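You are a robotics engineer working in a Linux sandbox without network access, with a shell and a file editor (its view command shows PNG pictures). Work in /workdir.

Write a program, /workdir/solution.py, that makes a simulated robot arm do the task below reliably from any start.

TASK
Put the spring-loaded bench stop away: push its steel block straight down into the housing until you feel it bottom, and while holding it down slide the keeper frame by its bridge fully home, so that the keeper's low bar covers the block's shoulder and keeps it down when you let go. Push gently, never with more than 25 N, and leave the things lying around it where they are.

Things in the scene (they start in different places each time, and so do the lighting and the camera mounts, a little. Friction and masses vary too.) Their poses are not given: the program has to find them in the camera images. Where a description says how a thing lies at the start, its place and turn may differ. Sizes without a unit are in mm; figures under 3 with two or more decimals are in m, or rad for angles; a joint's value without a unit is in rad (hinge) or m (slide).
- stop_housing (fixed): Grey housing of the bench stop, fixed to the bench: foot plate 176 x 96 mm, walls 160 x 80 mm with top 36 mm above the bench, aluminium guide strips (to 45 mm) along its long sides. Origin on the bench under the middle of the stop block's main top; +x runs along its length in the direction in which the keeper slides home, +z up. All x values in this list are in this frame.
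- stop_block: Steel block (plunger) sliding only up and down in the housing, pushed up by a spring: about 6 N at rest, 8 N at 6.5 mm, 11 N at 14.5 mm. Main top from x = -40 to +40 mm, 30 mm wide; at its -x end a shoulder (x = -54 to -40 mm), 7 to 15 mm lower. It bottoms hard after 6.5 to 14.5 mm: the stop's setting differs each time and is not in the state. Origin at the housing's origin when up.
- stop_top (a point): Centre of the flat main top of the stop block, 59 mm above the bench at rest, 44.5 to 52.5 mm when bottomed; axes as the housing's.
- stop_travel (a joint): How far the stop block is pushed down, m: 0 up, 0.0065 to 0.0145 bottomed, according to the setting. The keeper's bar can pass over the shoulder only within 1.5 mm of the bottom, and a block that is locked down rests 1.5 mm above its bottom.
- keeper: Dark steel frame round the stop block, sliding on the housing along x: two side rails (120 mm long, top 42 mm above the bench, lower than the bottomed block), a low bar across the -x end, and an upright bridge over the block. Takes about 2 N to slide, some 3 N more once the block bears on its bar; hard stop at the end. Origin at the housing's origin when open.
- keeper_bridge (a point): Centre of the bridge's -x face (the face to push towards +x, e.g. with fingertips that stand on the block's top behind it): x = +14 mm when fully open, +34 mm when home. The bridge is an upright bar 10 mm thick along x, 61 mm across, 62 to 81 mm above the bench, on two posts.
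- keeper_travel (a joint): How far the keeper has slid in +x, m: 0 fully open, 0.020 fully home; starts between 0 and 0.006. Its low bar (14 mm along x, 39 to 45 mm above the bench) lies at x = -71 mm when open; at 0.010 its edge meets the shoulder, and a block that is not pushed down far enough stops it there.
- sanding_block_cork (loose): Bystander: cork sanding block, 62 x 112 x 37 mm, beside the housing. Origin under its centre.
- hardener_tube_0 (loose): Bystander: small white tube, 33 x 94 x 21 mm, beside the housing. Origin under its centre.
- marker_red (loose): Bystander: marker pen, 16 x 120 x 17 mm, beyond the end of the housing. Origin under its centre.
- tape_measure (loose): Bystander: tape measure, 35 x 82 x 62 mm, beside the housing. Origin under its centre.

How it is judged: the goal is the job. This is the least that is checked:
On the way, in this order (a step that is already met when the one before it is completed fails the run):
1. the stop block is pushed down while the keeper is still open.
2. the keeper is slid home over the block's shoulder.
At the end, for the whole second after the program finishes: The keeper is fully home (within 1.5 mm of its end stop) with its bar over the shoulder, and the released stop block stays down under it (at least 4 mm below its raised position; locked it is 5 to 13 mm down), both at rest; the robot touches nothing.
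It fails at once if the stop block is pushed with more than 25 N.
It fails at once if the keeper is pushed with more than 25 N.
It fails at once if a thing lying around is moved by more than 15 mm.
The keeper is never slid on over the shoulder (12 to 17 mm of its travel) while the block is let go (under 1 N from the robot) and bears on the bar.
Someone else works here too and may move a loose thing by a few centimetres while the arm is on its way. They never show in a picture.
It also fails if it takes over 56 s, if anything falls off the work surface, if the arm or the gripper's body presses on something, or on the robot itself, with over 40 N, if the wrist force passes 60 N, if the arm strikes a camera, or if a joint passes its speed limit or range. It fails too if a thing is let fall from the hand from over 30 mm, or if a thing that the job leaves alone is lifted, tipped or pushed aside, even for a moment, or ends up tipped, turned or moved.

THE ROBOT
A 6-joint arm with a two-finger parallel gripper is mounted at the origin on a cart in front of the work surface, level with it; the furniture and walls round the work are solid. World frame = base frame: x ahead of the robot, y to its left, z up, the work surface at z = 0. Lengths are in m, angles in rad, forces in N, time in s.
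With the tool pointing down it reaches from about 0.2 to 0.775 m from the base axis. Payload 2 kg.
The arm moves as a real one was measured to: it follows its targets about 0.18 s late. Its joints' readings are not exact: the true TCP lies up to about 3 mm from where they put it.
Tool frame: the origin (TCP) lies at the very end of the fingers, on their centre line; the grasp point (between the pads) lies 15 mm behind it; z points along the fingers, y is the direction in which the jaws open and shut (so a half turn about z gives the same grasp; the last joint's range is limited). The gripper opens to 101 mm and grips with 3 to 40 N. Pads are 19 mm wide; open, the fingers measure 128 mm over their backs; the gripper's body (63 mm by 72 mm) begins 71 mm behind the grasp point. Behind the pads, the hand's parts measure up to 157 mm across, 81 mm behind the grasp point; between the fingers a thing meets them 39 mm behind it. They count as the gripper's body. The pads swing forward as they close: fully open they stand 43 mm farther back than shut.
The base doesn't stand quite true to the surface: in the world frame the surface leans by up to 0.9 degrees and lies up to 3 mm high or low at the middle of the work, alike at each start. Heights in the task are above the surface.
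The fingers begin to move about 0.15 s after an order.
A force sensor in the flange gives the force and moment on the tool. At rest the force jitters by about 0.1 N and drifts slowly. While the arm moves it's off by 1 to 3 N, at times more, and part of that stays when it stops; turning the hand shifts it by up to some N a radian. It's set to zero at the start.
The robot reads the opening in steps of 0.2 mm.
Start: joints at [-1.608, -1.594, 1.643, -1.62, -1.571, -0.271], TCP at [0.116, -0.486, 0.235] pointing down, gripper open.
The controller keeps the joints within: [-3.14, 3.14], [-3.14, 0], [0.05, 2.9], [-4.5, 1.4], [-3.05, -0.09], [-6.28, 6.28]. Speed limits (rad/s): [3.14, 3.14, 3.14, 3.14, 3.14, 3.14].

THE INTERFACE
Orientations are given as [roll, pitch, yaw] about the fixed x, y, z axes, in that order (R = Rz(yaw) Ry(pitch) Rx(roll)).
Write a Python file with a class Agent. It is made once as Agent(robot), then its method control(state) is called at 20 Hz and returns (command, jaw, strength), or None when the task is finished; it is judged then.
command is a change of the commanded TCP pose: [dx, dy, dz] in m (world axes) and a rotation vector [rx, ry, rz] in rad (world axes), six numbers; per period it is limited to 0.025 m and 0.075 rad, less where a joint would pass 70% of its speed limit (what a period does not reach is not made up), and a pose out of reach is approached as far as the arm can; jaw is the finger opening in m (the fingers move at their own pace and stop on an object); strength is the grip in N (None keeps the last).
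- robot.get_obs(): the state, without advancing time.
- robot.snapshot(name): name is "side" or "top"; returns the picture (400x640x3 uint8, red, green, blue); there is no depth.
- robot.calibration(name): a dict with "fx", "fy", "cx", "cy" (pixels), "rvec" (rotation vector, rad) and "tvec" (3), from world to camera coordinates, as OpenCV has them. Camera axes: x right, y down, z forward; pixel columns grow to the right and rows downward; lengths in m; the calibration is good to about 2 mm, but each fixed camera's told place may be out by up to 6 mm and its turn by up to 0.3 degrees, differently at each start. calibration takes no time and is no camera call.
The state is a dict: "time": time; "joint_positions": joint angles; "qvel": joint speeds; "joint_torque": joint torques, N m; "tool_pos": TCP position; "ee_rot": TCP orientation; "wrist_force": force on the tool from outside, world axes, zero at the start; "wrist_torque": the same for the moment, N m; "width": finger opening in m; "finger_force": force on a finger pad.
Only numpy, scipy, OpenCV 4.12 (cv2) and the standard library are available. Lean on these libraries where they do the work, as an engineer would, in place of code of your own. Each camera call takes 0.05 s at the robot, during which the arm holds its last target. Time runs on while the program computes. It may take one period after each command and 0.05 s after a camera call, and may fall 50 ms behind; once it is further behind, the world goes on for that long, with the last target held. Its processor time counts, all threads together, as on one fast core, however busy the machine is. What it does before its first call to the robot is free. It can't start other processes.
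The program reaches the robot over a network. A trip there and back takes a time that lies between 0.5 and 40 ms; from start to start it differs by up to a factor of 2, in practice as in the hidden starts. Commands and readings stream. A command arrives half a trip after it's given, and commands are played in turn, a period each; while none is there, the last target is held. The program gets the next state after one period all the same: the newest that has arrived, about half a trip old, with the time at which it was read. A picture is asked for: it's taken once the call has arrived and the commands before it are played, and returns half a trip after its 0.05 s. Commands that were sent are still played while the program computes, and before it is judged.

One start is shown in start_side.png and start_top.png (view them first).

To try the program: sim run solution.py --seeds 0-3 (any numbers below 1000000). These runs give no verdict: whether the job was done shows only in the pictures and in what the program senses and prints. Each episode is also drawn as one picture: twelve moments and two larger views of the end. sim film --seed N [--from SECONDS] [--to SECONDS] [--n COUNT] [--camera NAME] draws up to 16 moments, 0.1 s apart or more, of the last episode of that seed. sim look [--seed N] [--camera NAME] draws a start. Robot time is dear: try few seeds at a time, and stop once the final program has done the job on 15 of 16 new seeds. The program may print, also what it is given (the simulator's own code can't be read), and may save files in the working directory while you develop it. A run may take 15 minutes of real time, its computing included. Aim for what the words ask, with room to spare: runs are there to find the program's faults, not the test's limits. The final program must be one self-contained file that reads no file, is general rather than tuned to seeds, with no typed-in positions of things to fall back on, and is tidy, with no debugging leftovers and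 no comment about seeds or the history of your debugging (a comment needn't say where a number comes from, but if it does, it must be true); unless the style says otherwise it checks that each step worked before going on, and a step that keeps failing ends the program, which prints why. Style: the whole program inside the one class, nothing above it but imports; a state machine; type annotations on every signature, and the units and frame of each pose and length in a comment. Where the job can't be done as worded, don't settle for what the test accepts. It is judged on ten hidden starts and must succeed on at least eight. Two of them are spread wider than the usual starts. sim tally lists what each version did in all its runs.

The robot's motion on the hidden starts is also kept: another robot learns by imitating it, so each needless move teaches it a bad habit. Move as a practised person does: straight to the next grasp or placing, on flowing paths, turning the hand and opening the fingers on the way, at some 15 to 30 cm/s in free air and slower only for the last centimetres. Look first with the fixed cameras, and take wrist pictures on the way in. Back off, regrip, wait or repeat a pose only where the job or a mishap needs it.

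View /workdir/start_side.png

View /workdir/start_top.png

```bash
cd /workdir; ls -la; sim --help; sim run --help; sim look --help; sim film --help; nproc
```

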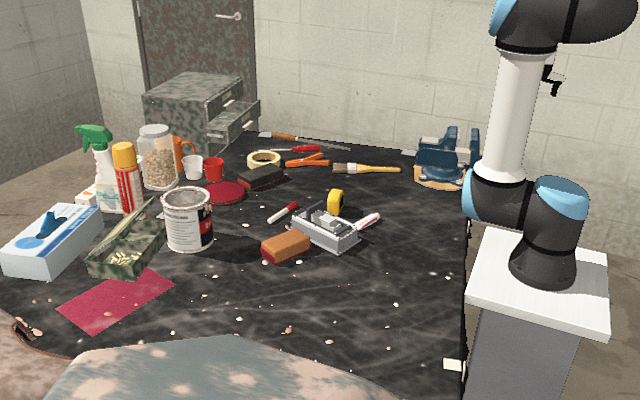

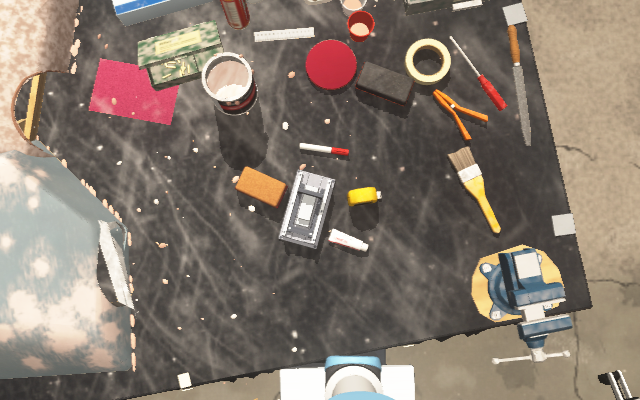

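```text
total 840
drwxr-xr-x  3 agent agent   4096 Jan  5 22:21 .
drwxr-xr-x 23 root  root    4096 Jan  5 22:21 ..
drwxr-xr-x  2 agent agent   4096 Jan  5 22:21 pics
-rw-r--r--  1 agent agent 465359 Jan  1  1970 start_side.png
-rw-r--r--  1 agent agent 378241 Jan  1  1970 start_top.png
usage: sim [-h] {run,look,film,tally} ...

positional arguments:
  {run,look,film,tally}

options:
  -h, --help            show this help message and exit
usage: sim run [-h] [--seeds SEEDS] [--film] program

positional arguments:
  program

options:
  -h, --help     show this help message and exit
  --seeds SEEDS
  --film
usage: sim look [-h] [--seed SEED] [--camera CAMERA]

options:
  -h, --help       show this help message and exit
  --seed SEED
  --camera CAMERA
usage: sim film [-h] [--seed SEED] [--from START] [--to STOP] [--n N]
                [--camera CAMERA]

options:
  -h, --help       show this help message and exit
  --seed SEED
  --from START
  --to STOP
  --n N
  --camera CAMERA
4
```

```bash
cd /workdir; for s in 0 1 2; do sim look --seed $s; done; ls -la pics; python3 -c "
import cv2,numpy as np
a=cv2.imread('start_top.png')[150:270,250:370];b=cv2.imread('start_side.png')[170:290,265:385]
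cv2.imwrite('z.png',cv2.resize(np.hstack([a,b]),None,fx=7,fy=7,interpolation=cv2.INTER_CUBIC))"; pip list 2>/dev/null
```

View /workdir/z.png

```text
picture: /workdir/pics/look_1.png
picture: /workdir/pics/look_2.png
picture: /workdir/pics/look_3.png
total 1376
drwxr-xr-x 2 agent agent   4096 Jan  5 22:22 .
drwxr-xr-x 3 agent agent   4096 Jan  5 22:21 ..
-rw-r--r-- 1 agent agent 461639 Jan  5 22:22 look_1.png
-rw-r--r-- 1 agent agent 464643 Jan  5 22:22 look_2.png
-rw-r--r-- 1 agent agent 467462 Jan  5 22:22 look_3.png
```

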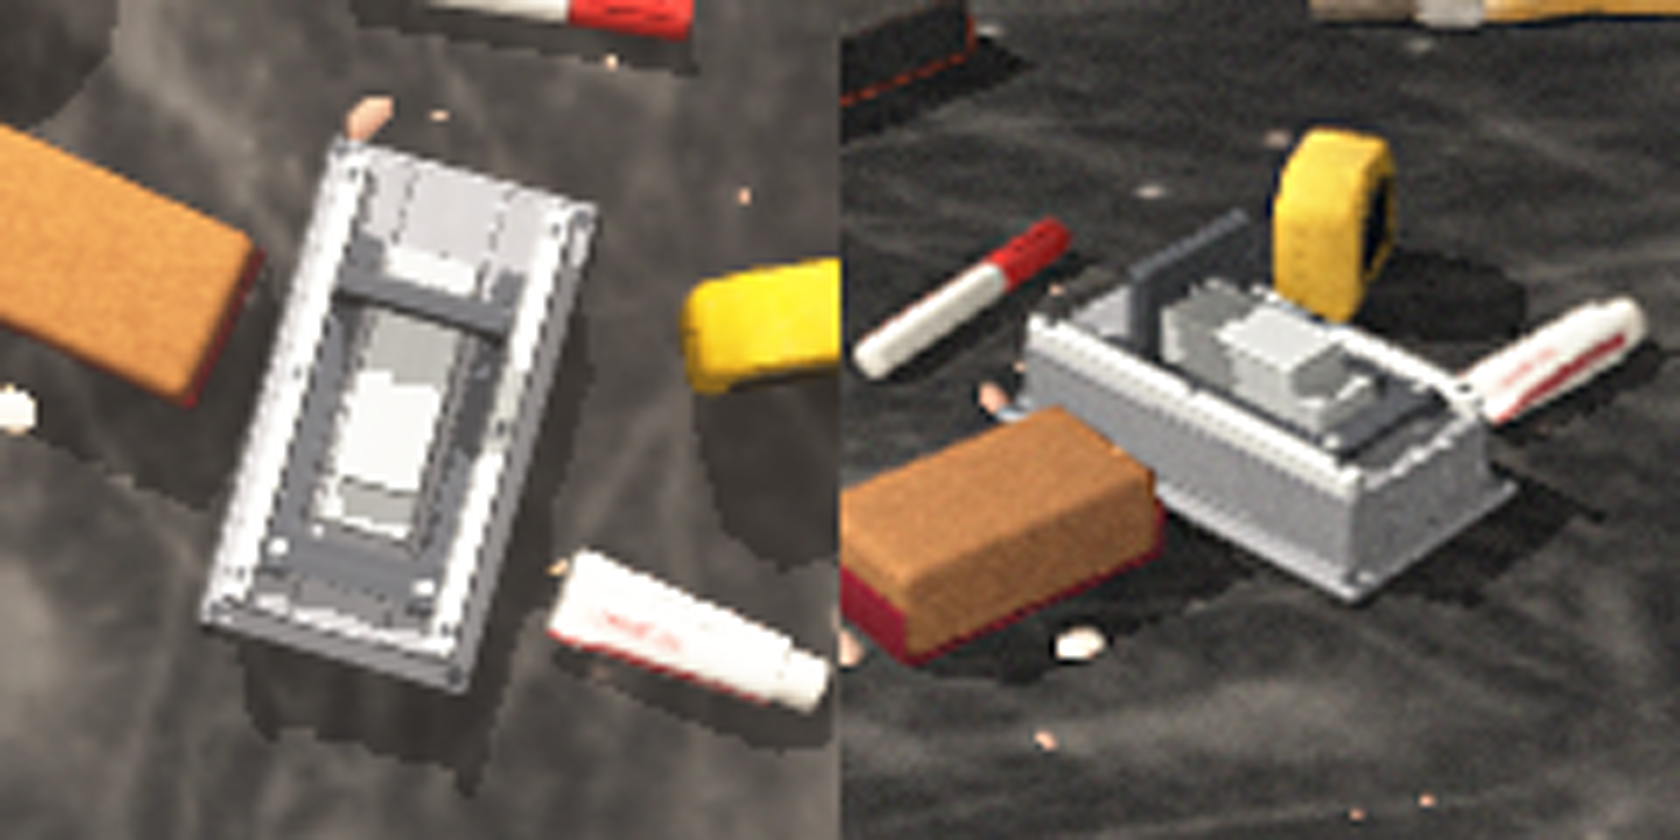

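```bash
cd /workdir; mkdir -p data; cat > grab.py <<'E'
import numpy as np, pickle, hashlib
class Agent:
    def __init__(s, robot): s.r=robot
    def control(s, st):
        d={n:(s.r.snapshot(n), s.r.calibration(n)) for n in ('top','side')}
        h=hashlib.md5(d['top'][0].tobytes()).hexdigest()[:6]
        pickle.dump(d,open(f'/workdir/data/{h}.pkl','wb'))
        print(h, st, d['top'][1], d['side'][1])
        return None
E
time sim run grab.py --seeds 0-11 | cut -c1-1500; ls data pics
```

```text
seed 0: ran (1.46 s)
  peaks (forces smoothed over 0.04 s; joint_speed as a share of its limit): {'wrist_N': 0.03, 'joint_speed': 0.0}
  printed:
    280f5d {'time': 0.0, 'joint_positions': array([-1.608312, -1.5939  ,  1.643412, -1.6203  , -1.5708  , -0.27132 ]), 'qvel': array([ 0.00137088, -0.00084281, -0.00319521, -0.00131762, -0.00230565,
           -0.00020479]), 'joint_torque': array([ 2.37347099e-01, -2.17742420e+01, -2.24959022e+01, -2.40888266e+00,
           -2.18126462e-03,  6.50075217e-03]), 'tool_pos': array([ 0.11583748, -0.48638559,  0.23498797]), 'ee_rot': array([ 3.14159135e+00,  9.00661524e-06, -1.33699200e+00]), 'wrist_force': array([0., 0., 0.]), 'wrist_torque': array([-3.16337642e-05, -4.45097168e-04,  2.69243906e-04]), 'finger_force': 0.0, 'width': 0.10089000000000001} {'fx': 576.5719353830542, 'fy': 576.5719353830542, 'cx': 317.3262795476111, 'cy': 206.48704002921147, 'rvec': array([ 2.18148688, -2.17498877,  0.10501377]), 'tvec': array([0.0922119 , 0.55716397, 1.33449071])} {'fx': 512.3850800753497, 'fy': 512.3850800753497, 'cx': 322.8595135809314, 'cy': 200.29976050477168, 'rvec': array([ 0.51945644, -2.47678388,  1.46859499]), 'tvec': array([0.51449883, 0.13180129, 1.22723019])}
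seed 1: ran (1.47 s)
  peaks (forces smoothed over 0.04 s; joint_speed as a share of its limit): {'wrist_N': 0.03, 'joint_speed': 0.0}
  printed:
    61f027 {'time': 0.0, 'joint_positions': array([-1.6083  , -1.5939  ,  1.6434  , -1.6203  , -1.5708  , -0.271296]), 'qvel': array([-0.00056076,  0.00051886, -0.00278322, -0.00027133,  0.0030695 ,
            0.00223249]), 'joint_torque': array([ 2.40858881e-01, -2.17954777e+01, -2.24878871e+01, -2.40647769e+00,
            1.57139965e-02,  1.51036584e-02]), 'tool_pos': array([ 0.11584316, -0.48638843,  0.23499387]), 'ee_rot': array([ 3.14158813e+00, -2.55450898e-06, -1.33700400e+00]), 'wrist_force': array([0., 0., 0.]), 'wrist_torque': array([0.00515893, 0.00343909, 0.00194394]), 'finger_force': 0.0, 'width': 0.10089000000000001} {'fx': 576.5719353830542, 'fy': 576.5719353830542, 'cx': 317.3262795476111, 'cy': 206.48704002921147, 'rvec': array([ 2.17230634, -2.21374579,  0.0835593 ]), 'tvec': array([0.08611644, 0.52180425, 1.34372909])} {'fx': 512.3850800753497, 'fy': 512.3850800753497, 'cx': 322.8595135809314, 'cy': 200.29976050477168, 'rvec': array([ 0.50790302, -2.50712896,  1.4560777 ]), 'tvec': array([0.51051589, 0.12751994, 1.2483197 ])}
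seed 2: ran (1.47 s)
  peaks (forces smoothed over 0.04 s; joint_speed as a share of its limit): {'wrist_N': 0.03, 'joint_speed': 0.0}
  printed:
    d6db43 {'time': 0.0, 'joint_positions': array([-1.608288, -1.5939  ,  1.643412, -1.6203  , -1.570812, -0.271296]), 'qvel': array([-0.0009091 , -0.00122514,  0.00137839,  0.00085276,  0.00171601,
           -0.00225873]), 'joint_torque': array([ 2.37405275e-01, -2.18097526e+01, -2.24965351e+01, -2.40920550e+00,
           -7.11823608e-04, -1.16422300e-02]), 'tool_pos': array([ 0.11584515, -0.48638266,  0.23498797]), 'ee_rot': array([ 3.14157979e+00,  1.22223470e-05, -1.33699200e+00]), 'wrist_force': array([0., 0., 0.]), 'wrist_torque': array([-7.91954175e-05,  7.49479713e-04,  5.65177744e-04]), 'finger_force': 0.0, 'width': 0.10089000000000001} {'fx': 576.5719353830542, 'fy': 576.5719353830542, 'cx': 317.3262795476111, 'cy': 206.48704002921147, 'rvec': array([ 2.14487597, -2.20889322,  0.09534609]), 'tvec': array([0.09748899, 0.53850435, 1.36142691])} {'fx': 512.3850800753497, 'fy': 512.3850800753497, 'cx': 322.8595135809314, 'cy': 200.29976050477168, 'rvec': array([ 0.51945605, -2.48127946,  1.44391388]), 'tvec': array([0.54772914, 0.13110713, 1.22477693])}
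seed 3: ran (1.44 s)
  peaks (forces smoothed over 0.04 s; joint_speed as a share of its limit): {'wrist_N': 0.03, 'joint_speed': 0.0}
  printed:
    5ac7b4 {'time': 0.0, 'joint_positions': array([-1.6083  , -1.5939  ,  1.6434  , -1.6203  , -1.570788, -0.271296]), 'qvel': array([-1.36911556e-03,  1.42210944e-03, -9.22229384e-05,  1.40879776e-03,
           -5.28360762e-04, -1.60276183e-03]), 'joint_torque': array([ 2.23851225e-01, -2.18337358e+01, -2.25001834e+01, -2.39103714e+00,
            6.93007080e-03, -2.29930935e-03]), 'tool_pos': array([ 0.11584716, -0.48638858,  0.23499387]), 'ee_rot': array([-3.14158562e+00, -5.77027209e-06, -1.33700400e+00]), 'wrist_force': array([0., 0., 0.]), 'wrist_torque': array([-0.00406134,  0.00063612,  0.00309606]), 'finger_force': 0.0, 'width': 0.10089000000000001} {'fx': 576.5719353830542, 'fy': 576.5719353830542, 'cx': 317.3262795476111, 'cy': 206.48704002921147, 'rvec': array([ 2.17123472, -2.1984461 ,  0.0817234 ]), 'tvec': array([0.08746019, 0.53596574, 1.3625339 ])} {'fx': 512.3850800753497, 'fy': 512.3850800753497, 'cx': 322.8595135809314, 'cy': 200.29976050477168, 'rvec': array([ 0.60282191, -2.48405306,  1.45663649]), 'tvec': array([0.52555289, 0.15152679, 1.22671491])}
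seed 4: ran (1.47 s)
  peaks (forces smoothed over 0.04 s; joint_speed as a share of its limit): {'wrist_N': 0.03, 'joint_speed': 0.0}
  printed:
    4462a7 {'time': 0.0, 'joint_positions': array([-1.6083  , -1.5939  ,  1.6434  , -1.620288, -1.5708  , -0.271296]), 'qvel': array([-0.00033123,  0.00068791, -0.00119244, -0.00140192, -0.00126579,
            0.00045966]), 'joint_torque': array([ 2.34581057e-01, -2.18223176e+01, -2.25002560e+01, -2.40278348e+00,
           -1.51945473e-02, -8.83881987e-03]), 'tool_pos': array([ 0.11584331, -0.48638443,  0.23499267]), 'ee_rot': array([ 3.14159135e+00,  9.00658386e-06, -1.33700400e+00]), 'wrist_force': array([0., 0., 0.]), 'wrist_torque': array([ 0.00072045, -0.00134748,  0.00630555]), 'finger_force': 0.0, 'width': 0.10089000000000001} {'fx': 576.5719353830542, 'fy': 576.5719353830542, 'cx': 317.3262795476111, 'cy': 206.48704002921147, 'rvec': array([ 2.14419984, -2.21465745,  0.11362109]), 'tvec': array([0.08974324, 0.55816659, 1.32585879])} {'fx': 512.3850800753497, 'fy': 512.3850800753497, 'cx': 322.8595135809314, 'cy': 200.29976050477168, 'rvec': array([ 0.58244456, -2.47892661,  1.47736928]), 'tvec': array([0.52351137, 0.17036654, 1.23871065])}
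seed 5: ran (1.46 s)
  peaks (forces smoothed over 0.04 s; joint_speed as a share of its limit): {'wrist_N': 0.03, 'joint_speed': 0.0}
  printed:
    3c0fc4 {'time': 0.0, 'joint_positions': array([-1.6083  , -1.5939  ,  1.6434  , -1.620312, -1.5708  , -0.271308]), 'qvel': array([ 0.00073308,  0.00297446, -0.00175973, -0.0026482 ,  0.00088436,
           -0.00024871]), 'joint_torque': array([ 2.36182902e-01, -2.18519983e+01, -2.25164763e+01, -2.39531941e+00,
           -1.95410017e-02,  7.56247385e-03]), 'tool_pos': array([ 0.11584301, -0.48639243,  0.23499507]), 'ee_rot': array([ 3.14158491e+00, -1.41155089e-05, -1.33699200e+00]), 'wrist_force': array([0., 0., 0.]), 'wrist_torque': array([-0.0060684 , -0.00213432, -0.00051772]), 'finger_force': 0.0, 'width': 0.10089000000000001} {'fx': 576.5719353830542, 'fy': 576.5719353830542, 'cx': 317.3262795476111, 'cy': 206.48704002921147, 'rvec': array([ 2.15339946, -2.19573125,  0.1151303 ]), 'tvec': array([0.08872623, 0.54469635, 1.35467673])} {'fx': 512.3850800753497, 'fy': 512.3850800753497, 'cx': 322.8595135809314, 'cy': 200.29976050477168, 'rvec': array([ 0.50320453, -2.50137868,  1.44150305]), 'tvec': array([0.53081472, 0.11233011, 1.22427527])}
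seed 6: ran (1.46 s)
  peaks (forces smoothed over 0.04 s; joint_speed as a share of its limit): {'wrist_N': 0.03, 'joint_speed': 0.0}
  printed:
    68d8d9 {'time': 0.0, 'joint_positions': array([-1.608312, -1.5939  ,  1.6434  , -1.6203  , -1.570812, -0.271296]), 'qvel': array([-0.001536  ,  0.00243477, -0.00019213, -0.00162247, -0.00087143,
            0.00066805]), 'joint_torque': array([ 2.29545348e-01, -2.18240268e+01, -2.24976065e+01, -2.38760742e+00,
            1.47866738e-02,  7.26446206e-03]), 'tool_pos': array([ 0.11583332, -0.48638967,  0.23499387]), 'ee_rot': array([ 3.14157657e+00,  6.61254135e-07, -1.33701600e+00]), 'wrist_force': array([0., 0., 0.]), 'wrist_torque': array([ 0.00075058, -0.00406107,  0.00280026]), 'finger_force': 0.0, 'width': 0.10089000000000001} {'fx': 576.5719353830542, 'fy': 576.5719353830542, 'cx': 317.3262795476111, 'cy': 206.48704002921147, 'rvec': array([ 2.20477744, -2.15266344,  0.09275266]), 'tvec': array([0.05848194, 0.53673807, 1.36171301])} {'fx': 512.3850800753497, 'fy': 512.3850800753497, 'cx': 322.8595135809314, 'cy': 200.29976050477168, 'rvec': array([ 0.55805184, -2.49455037,  1.43585534]), 'tvec': array([0.5260588 , 0.13122856, 1.23213269])}
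seed 7: ran (1.47 s)
  peaks (forces smoothed over 0.04 s; joint_speed as a share of its limit): {'wrist_N': 0.03, 'joint_speed': 0.0}
  printed:
    336013 {'time': 0.0, 'joint_positions': array([-1.6083  , -1.5939  ,  1.6434  , -1.620312, -1.5708  , -0.271308]), 'qvel': array([-1.13981819e-03,  1.31973510e-04, -2.50325448e-04,  9.64875288e-05,
            2.33964569e-03, -1.81943526e-03]), 'joint_torque': array([ 2.34160555e-01, -2.18057685e+01, -2.25107325e+01, -2.37216336e+00,
           -1.31205055e-02, -2.24981252e-02]), 'tool_pos': array([ 0.11584301, -0.48639243,  0.23499507]), 'ee_rot': array([ 3.14158491e+00, -1.41155089e-05, -1.33699200e+00]), 'wrist_force': array([0., 0., 0.]), 'wrist_torque': array([ 0.00478567, -0.00166808, -0.00441863]), 'finger_force': 0.0, 'width': 0.10089000000000001} {'fx': 576.5719353830542, 'fy': 576.5719353830542, 'cx': 317.3262795476111, 'cy': 206.48704002921147, 'rvec': array([ 2.18347715, -2.21527666,  0.11423173]), 'tvec': array([0.06481942, 0.53256414, 1.33834837])} {'fx': 512.3850800753497, 'fy': 512.3850800753497, 'cx': 322.8595135809314, 'cy': 200.29976050477168, 'rvec': array([ 0.58282487, -2.47102236,  1.47836038]), 'tvec': array([0.51564496, 0.15871292, 1.20270286])}
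seed 8: ran (1.44 s)
  peaks (forces smoothed over 0.04 s; joint_speed as a share of its limit): {'wrist_N': 0.03, 'joint_speed': 0.0}
  printed:
    2b0ec5 {'time': 0.0, 'joint_positions': array([-1.6083  , -1.5939  ,  1.643388, -1.6203  , -1.570788, -0.271284]), 'qvel': array([-9.91402924e-04,  9.31421596e-04, -2.65358286e-04, -1.17082028e-04,
            7.95899254e-05,  4.76659460e-04]), 'joint_torque': array([ 2.31726492e-01, -2.18370501e+01, -2.25242097e+01, -2.37265525e+00,
           -1.72002716e-02, -5.66909080e-03]), 'tool_pos': array([ 0.115847  , -0.48639281,  0.23499977]), 'ee_rot': array([-3.14158883e+00, -1.73313191e-05, -1.33701600e+00]), 'wrist_force': array([0., 0., 0.]), 'wrist_torque': array([-0.00454936,  0.00159329,  0.00096608]), 'finger_force': 0.0, 'width': 0.10089000000000001} {'fx': 576.5719353830542, 'fy': 576.5719353830542, 'cx': 317.3262795476111, 'cy': 206.48704002921147, 'rvec': array([ 2.14657138, -2.20748491,  0.13066372]), 'tvec': array([0.08549945, 0.54742503, 1.34541501])} {'fx': 512.3850800753497, 'fy': 512.3850800753497, 'cx': 322.8595135809314, 'cy': 200.29976050477168, 'rvec': array([ 0.51669543, -2.49306578,  1.45217965]), 'tvec': array([0.53921008, 0.12792106, 1.2360074 ])}
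seed 9: ran (1.47 s)
  peaks (forces smoothed over 0.04 s; joint_speed as a share of its limit): {'wrist_N': 0.03, 'joint_speed': 0.0}
  printed:
    fda5cd {'time': 0.0, 'joint_positions': array([-1.608288, -1.593912,  1.643412, -1.620288, -1.570812, -0.271296]), 'qvel': array([-0.00202122, -0.00085756, -0.00122068, -0.00033062,  0.00050098,
           -0.00154012]), 'joint_torque': array([ 2.23909415e-01, -2.18134722e+01, -2.24959321e+01, -2.41732379e+00,
           -1.66239133e-02,  2.12555129e-02]), 'tool_pos': array([ 0.11584534, -0.4863778 ,  0.23499255]), 'ee_rot': array([ 3.14157979e+00,  1.22223470e-05, -1.33699200e+00]), 'wrist_force': array([0., 0., 0.]), 'wrist_torque': array([ 0.00098386, -0.00243804, -0.00230689]), 'finger_force': 0.0, 'width': 0.10089000000000001} {'fx': 576.5719353830542, 'fy': 576.5719353830542, 'cx': 317.3262795476111, 'cy': 206.48704002921147, 'rvec': array([ 2.17588511, -2.15474902,  0.10075837]), 'tvec': array([0.0920894 , 0.54896224, 1.34887093])} {'fx': 512.3850800753497, 'fy': 512.3850800753497, 'cx': 322.8595135809314, 'cy': 200.29976050477168, 'rvec': array([ 0.59412037, -2.48877284,  1.44433536]), 'tvec': array([0.53840254, 0.14346915, 1.20236022])}
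seed 10: ran (1.47 s)
  peaks (forces smoothed over 0.04 s; joint_speed as a share of its limit): {'wrist_N': 0.03, 'joint_speed': 0.0}
  printed:
    d79fbf {'time': 0.0, 'joint_positions': array([-1.6083  , -1.593888,  1.6434  , -1.620288, -1.5708  , -0.271308]), 'qvel': array([ 8.80367692e-04,  8.53440555e-04,  1.33577985e-03, -1.09634979e-03,
            7.21119391e-04, -7.04174762e-05]), 'joint_torque': array([ 2.24386383e-01, -2.18289777e+01, -2.25123264e+01, -2.38827690e+00,
            2.01004216e-02,  6.76626434e-04]), 'tool_pos': array([ 0.11584327, -0.48638529,  0.23498689]), 'ee_rot': array([-3.14159075e+00,  2.05676538e-05, -1.33699200e+00]), 'wrist_force': array([0., 0., 0.]), 'wrist_torque': array([-0.00427211,  0.00275058,  0.0023468 ]), 'finger_force': 0.0, 'width': 0.10089000000000001} {'fx': 576.5719353830542, 'fy': 576.5719353830542, 'cx': 317.3262795476111, 'cy': 206.48704002921147, 'rvec': array([ 2.15547533, -2.21803843,  0.11063216]), 'tvec': array([0.07575771, 0.53731791, 1.36583813])} {'fx': 512.3850800753497, 'fy': 512.3850800753497, 'cx': 322.8595135809314, 'cy': 200.29976050477168, 'rvec': array([ 0.56681593, -2.48750248,  1.48843572]), 'tvec': array([0.51943863, 0.14601413, 1.24289093])}
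seed 11: ran (1.45 s)
  peaks (forces smoothed over 0.04 s; joint_speed as a share of its limit): {'wrist_N': 0.03, 'joint_speed': 0.0}
  printed:
    ab321f {'time': 0.0, 'joint_positions': array([-1.608288, -1.5939  ,  1.643388, -1.620324, -1.5708  , -0.271284]), 'qvel': array([ 0.00112612, -0.0007149 , -0.00289189, -0.00251245, -0.00039153,
           -0.00083792]), 'joint_torque': array([ 2.22851817e-01, -2.18298245e+01, -2.25221541e+01, -2.37431498e+00,
            5.74378533e-03, -3.42174484e-02]), 'tool_pos': array([ 0.11584853, -0.48639927,  0.23500217]), 'ee_rot': array([ 3.14157848e+00, -3.72379575e-05, -1.33700400e+00]), 'wrist_force': array([0., 0., 0.]), 'wrist_torque': array([ 0.00279547, -0.00516669, -0.00461434]), 'finger_force': 0.0, 'width': 0.10089000000000001} {'fx': 576.5719353830542, 'fy': 576.5719353830542, 'cx': 317.3262795476111, 'cy': 206.48704002921147, 'rvec': array([ 2.17897526, -2.15665434,  0.12179527]), 'tvec': array([0.07765676, 0.55822563, 1.3201731 ])} {'fx': 512.3850800753497, 'fy': 512.3850800753497, 'cx': 322.8595135809314, 'cy': 200.29976050477168, 'rvec': array([ 0.58112884, -2.46881946,  1.47130042]), 'tvec': array([0.53233985, 0.15744248, 1.21725315])}
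12 run
data:
280f5d.pkl
2b0ec5.pkl
336013.pkl
3c0fc4.pkl
4462a7.pkl
5ac7b4.pkl
61f027.pkl
68d8d9.pkl
ab321f.pkl
d6db43.pkl
d79fbf.pkl
fda5cd.pkl

pics:
look_1.png
look_2.png
look_3.png

real	0m16.367s
user	0m0.046s
sys	0m0.004s
```

```bash
cd /workdir; i=0; for h in 280f5d 61f027 d6db43 5ac7b4 4462a7 3c0fc4 68d8d9 336013 2b0ec5 fda5cd d79fbf ab321f; do mv data/$h.pkl data/s$(printf %02d $i).pkl; i=$((i+1)); done
cat > v.py <<'E'
import cv2,numpy as np,pickle,glob
def proj(c,P):
    R=cv2.Rodrigues(c['rvec'])[0];q=P@R.T+c['tvec']
    return np.stack([q[...,0]/q[...,2]*c['fx']+c['cx'],q[...,1]/q[...,2]*c['fy']+c['cy']],-1)
if __name__=='__main__':
  T=[];S=[]
  for f in sorted(glob.glob('data/s*.pkl')):
    d=pickle.load(open(f,'rb'));im,c=d['top']
    X,Y=np.meshgrid(np.arange(.85,.2,-.0015),np.arange(.33,-.33,-.0015),indexing='ij')
    uv=proj(c,np.stack([X,Y,X*0+.045],-1)).astype('f4')
    T.append(cv2.remap(im,uv,None,cv2.INTER_CUBIC)); S.append(cv2.resize(d['side'][0][150:310,220:440],None,fx=2,fy=2,interpolation=cv2.INTER_CUBIC))
    print([(-cv2.Rodrigues(d[n][1]['rvec'])[0].T@d[n][1]['tvec']).round(3) for n in d])
  for n,A in(('z',T),('z2',S)): cv2.imwrite(n+'.png',np.vstack([np.hstack(A[i:i+4]) for i in(0,4,8)])[...,::-1])
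E
python3 v.py
```

View /workdir/z.png

View /workdir/z2.png

```text
[array([0.435, 0.102, 1.379]), array([0.057, 1.134, 0.706])]
[array([0.434, 0.091, 1.374]), array([0.075, 1.139, 0.729])]
[array([0.421, 0.084, 1.403]), array([0.08 , 1.134, 0.724])]
[array([0.436, 0.084, 1.398]), array([0.057, 1.132, 0.721])]
[array([0.436, 0.09 , 1.371]), array([0.064, 1.141, 0.73 ])]
[array([0.411, 0.09 , 1.401]), array([0.086, 1.129, 0.715])]
[array([0.419, 0.071, 1.402]), array([0.06 , 1.129, 0.73 ])]
[array([0.436, 0.1  , 1.371]), array([0.059, 1.115, 0.7  ])]
[array([0.41 , 0.096, 1.393]), array([0.086, 1.142, 0.723])]
[array([0.409, 0.085, 1.398]), array([0.076, 1.115, 0.713])]
[array([0.424, 0.086, 1.405]), array([0.072, 1.155, 0.706])]
[array([0.412, 0.088, 1.372]), array([0.062, 1.132, 0.711])]
```

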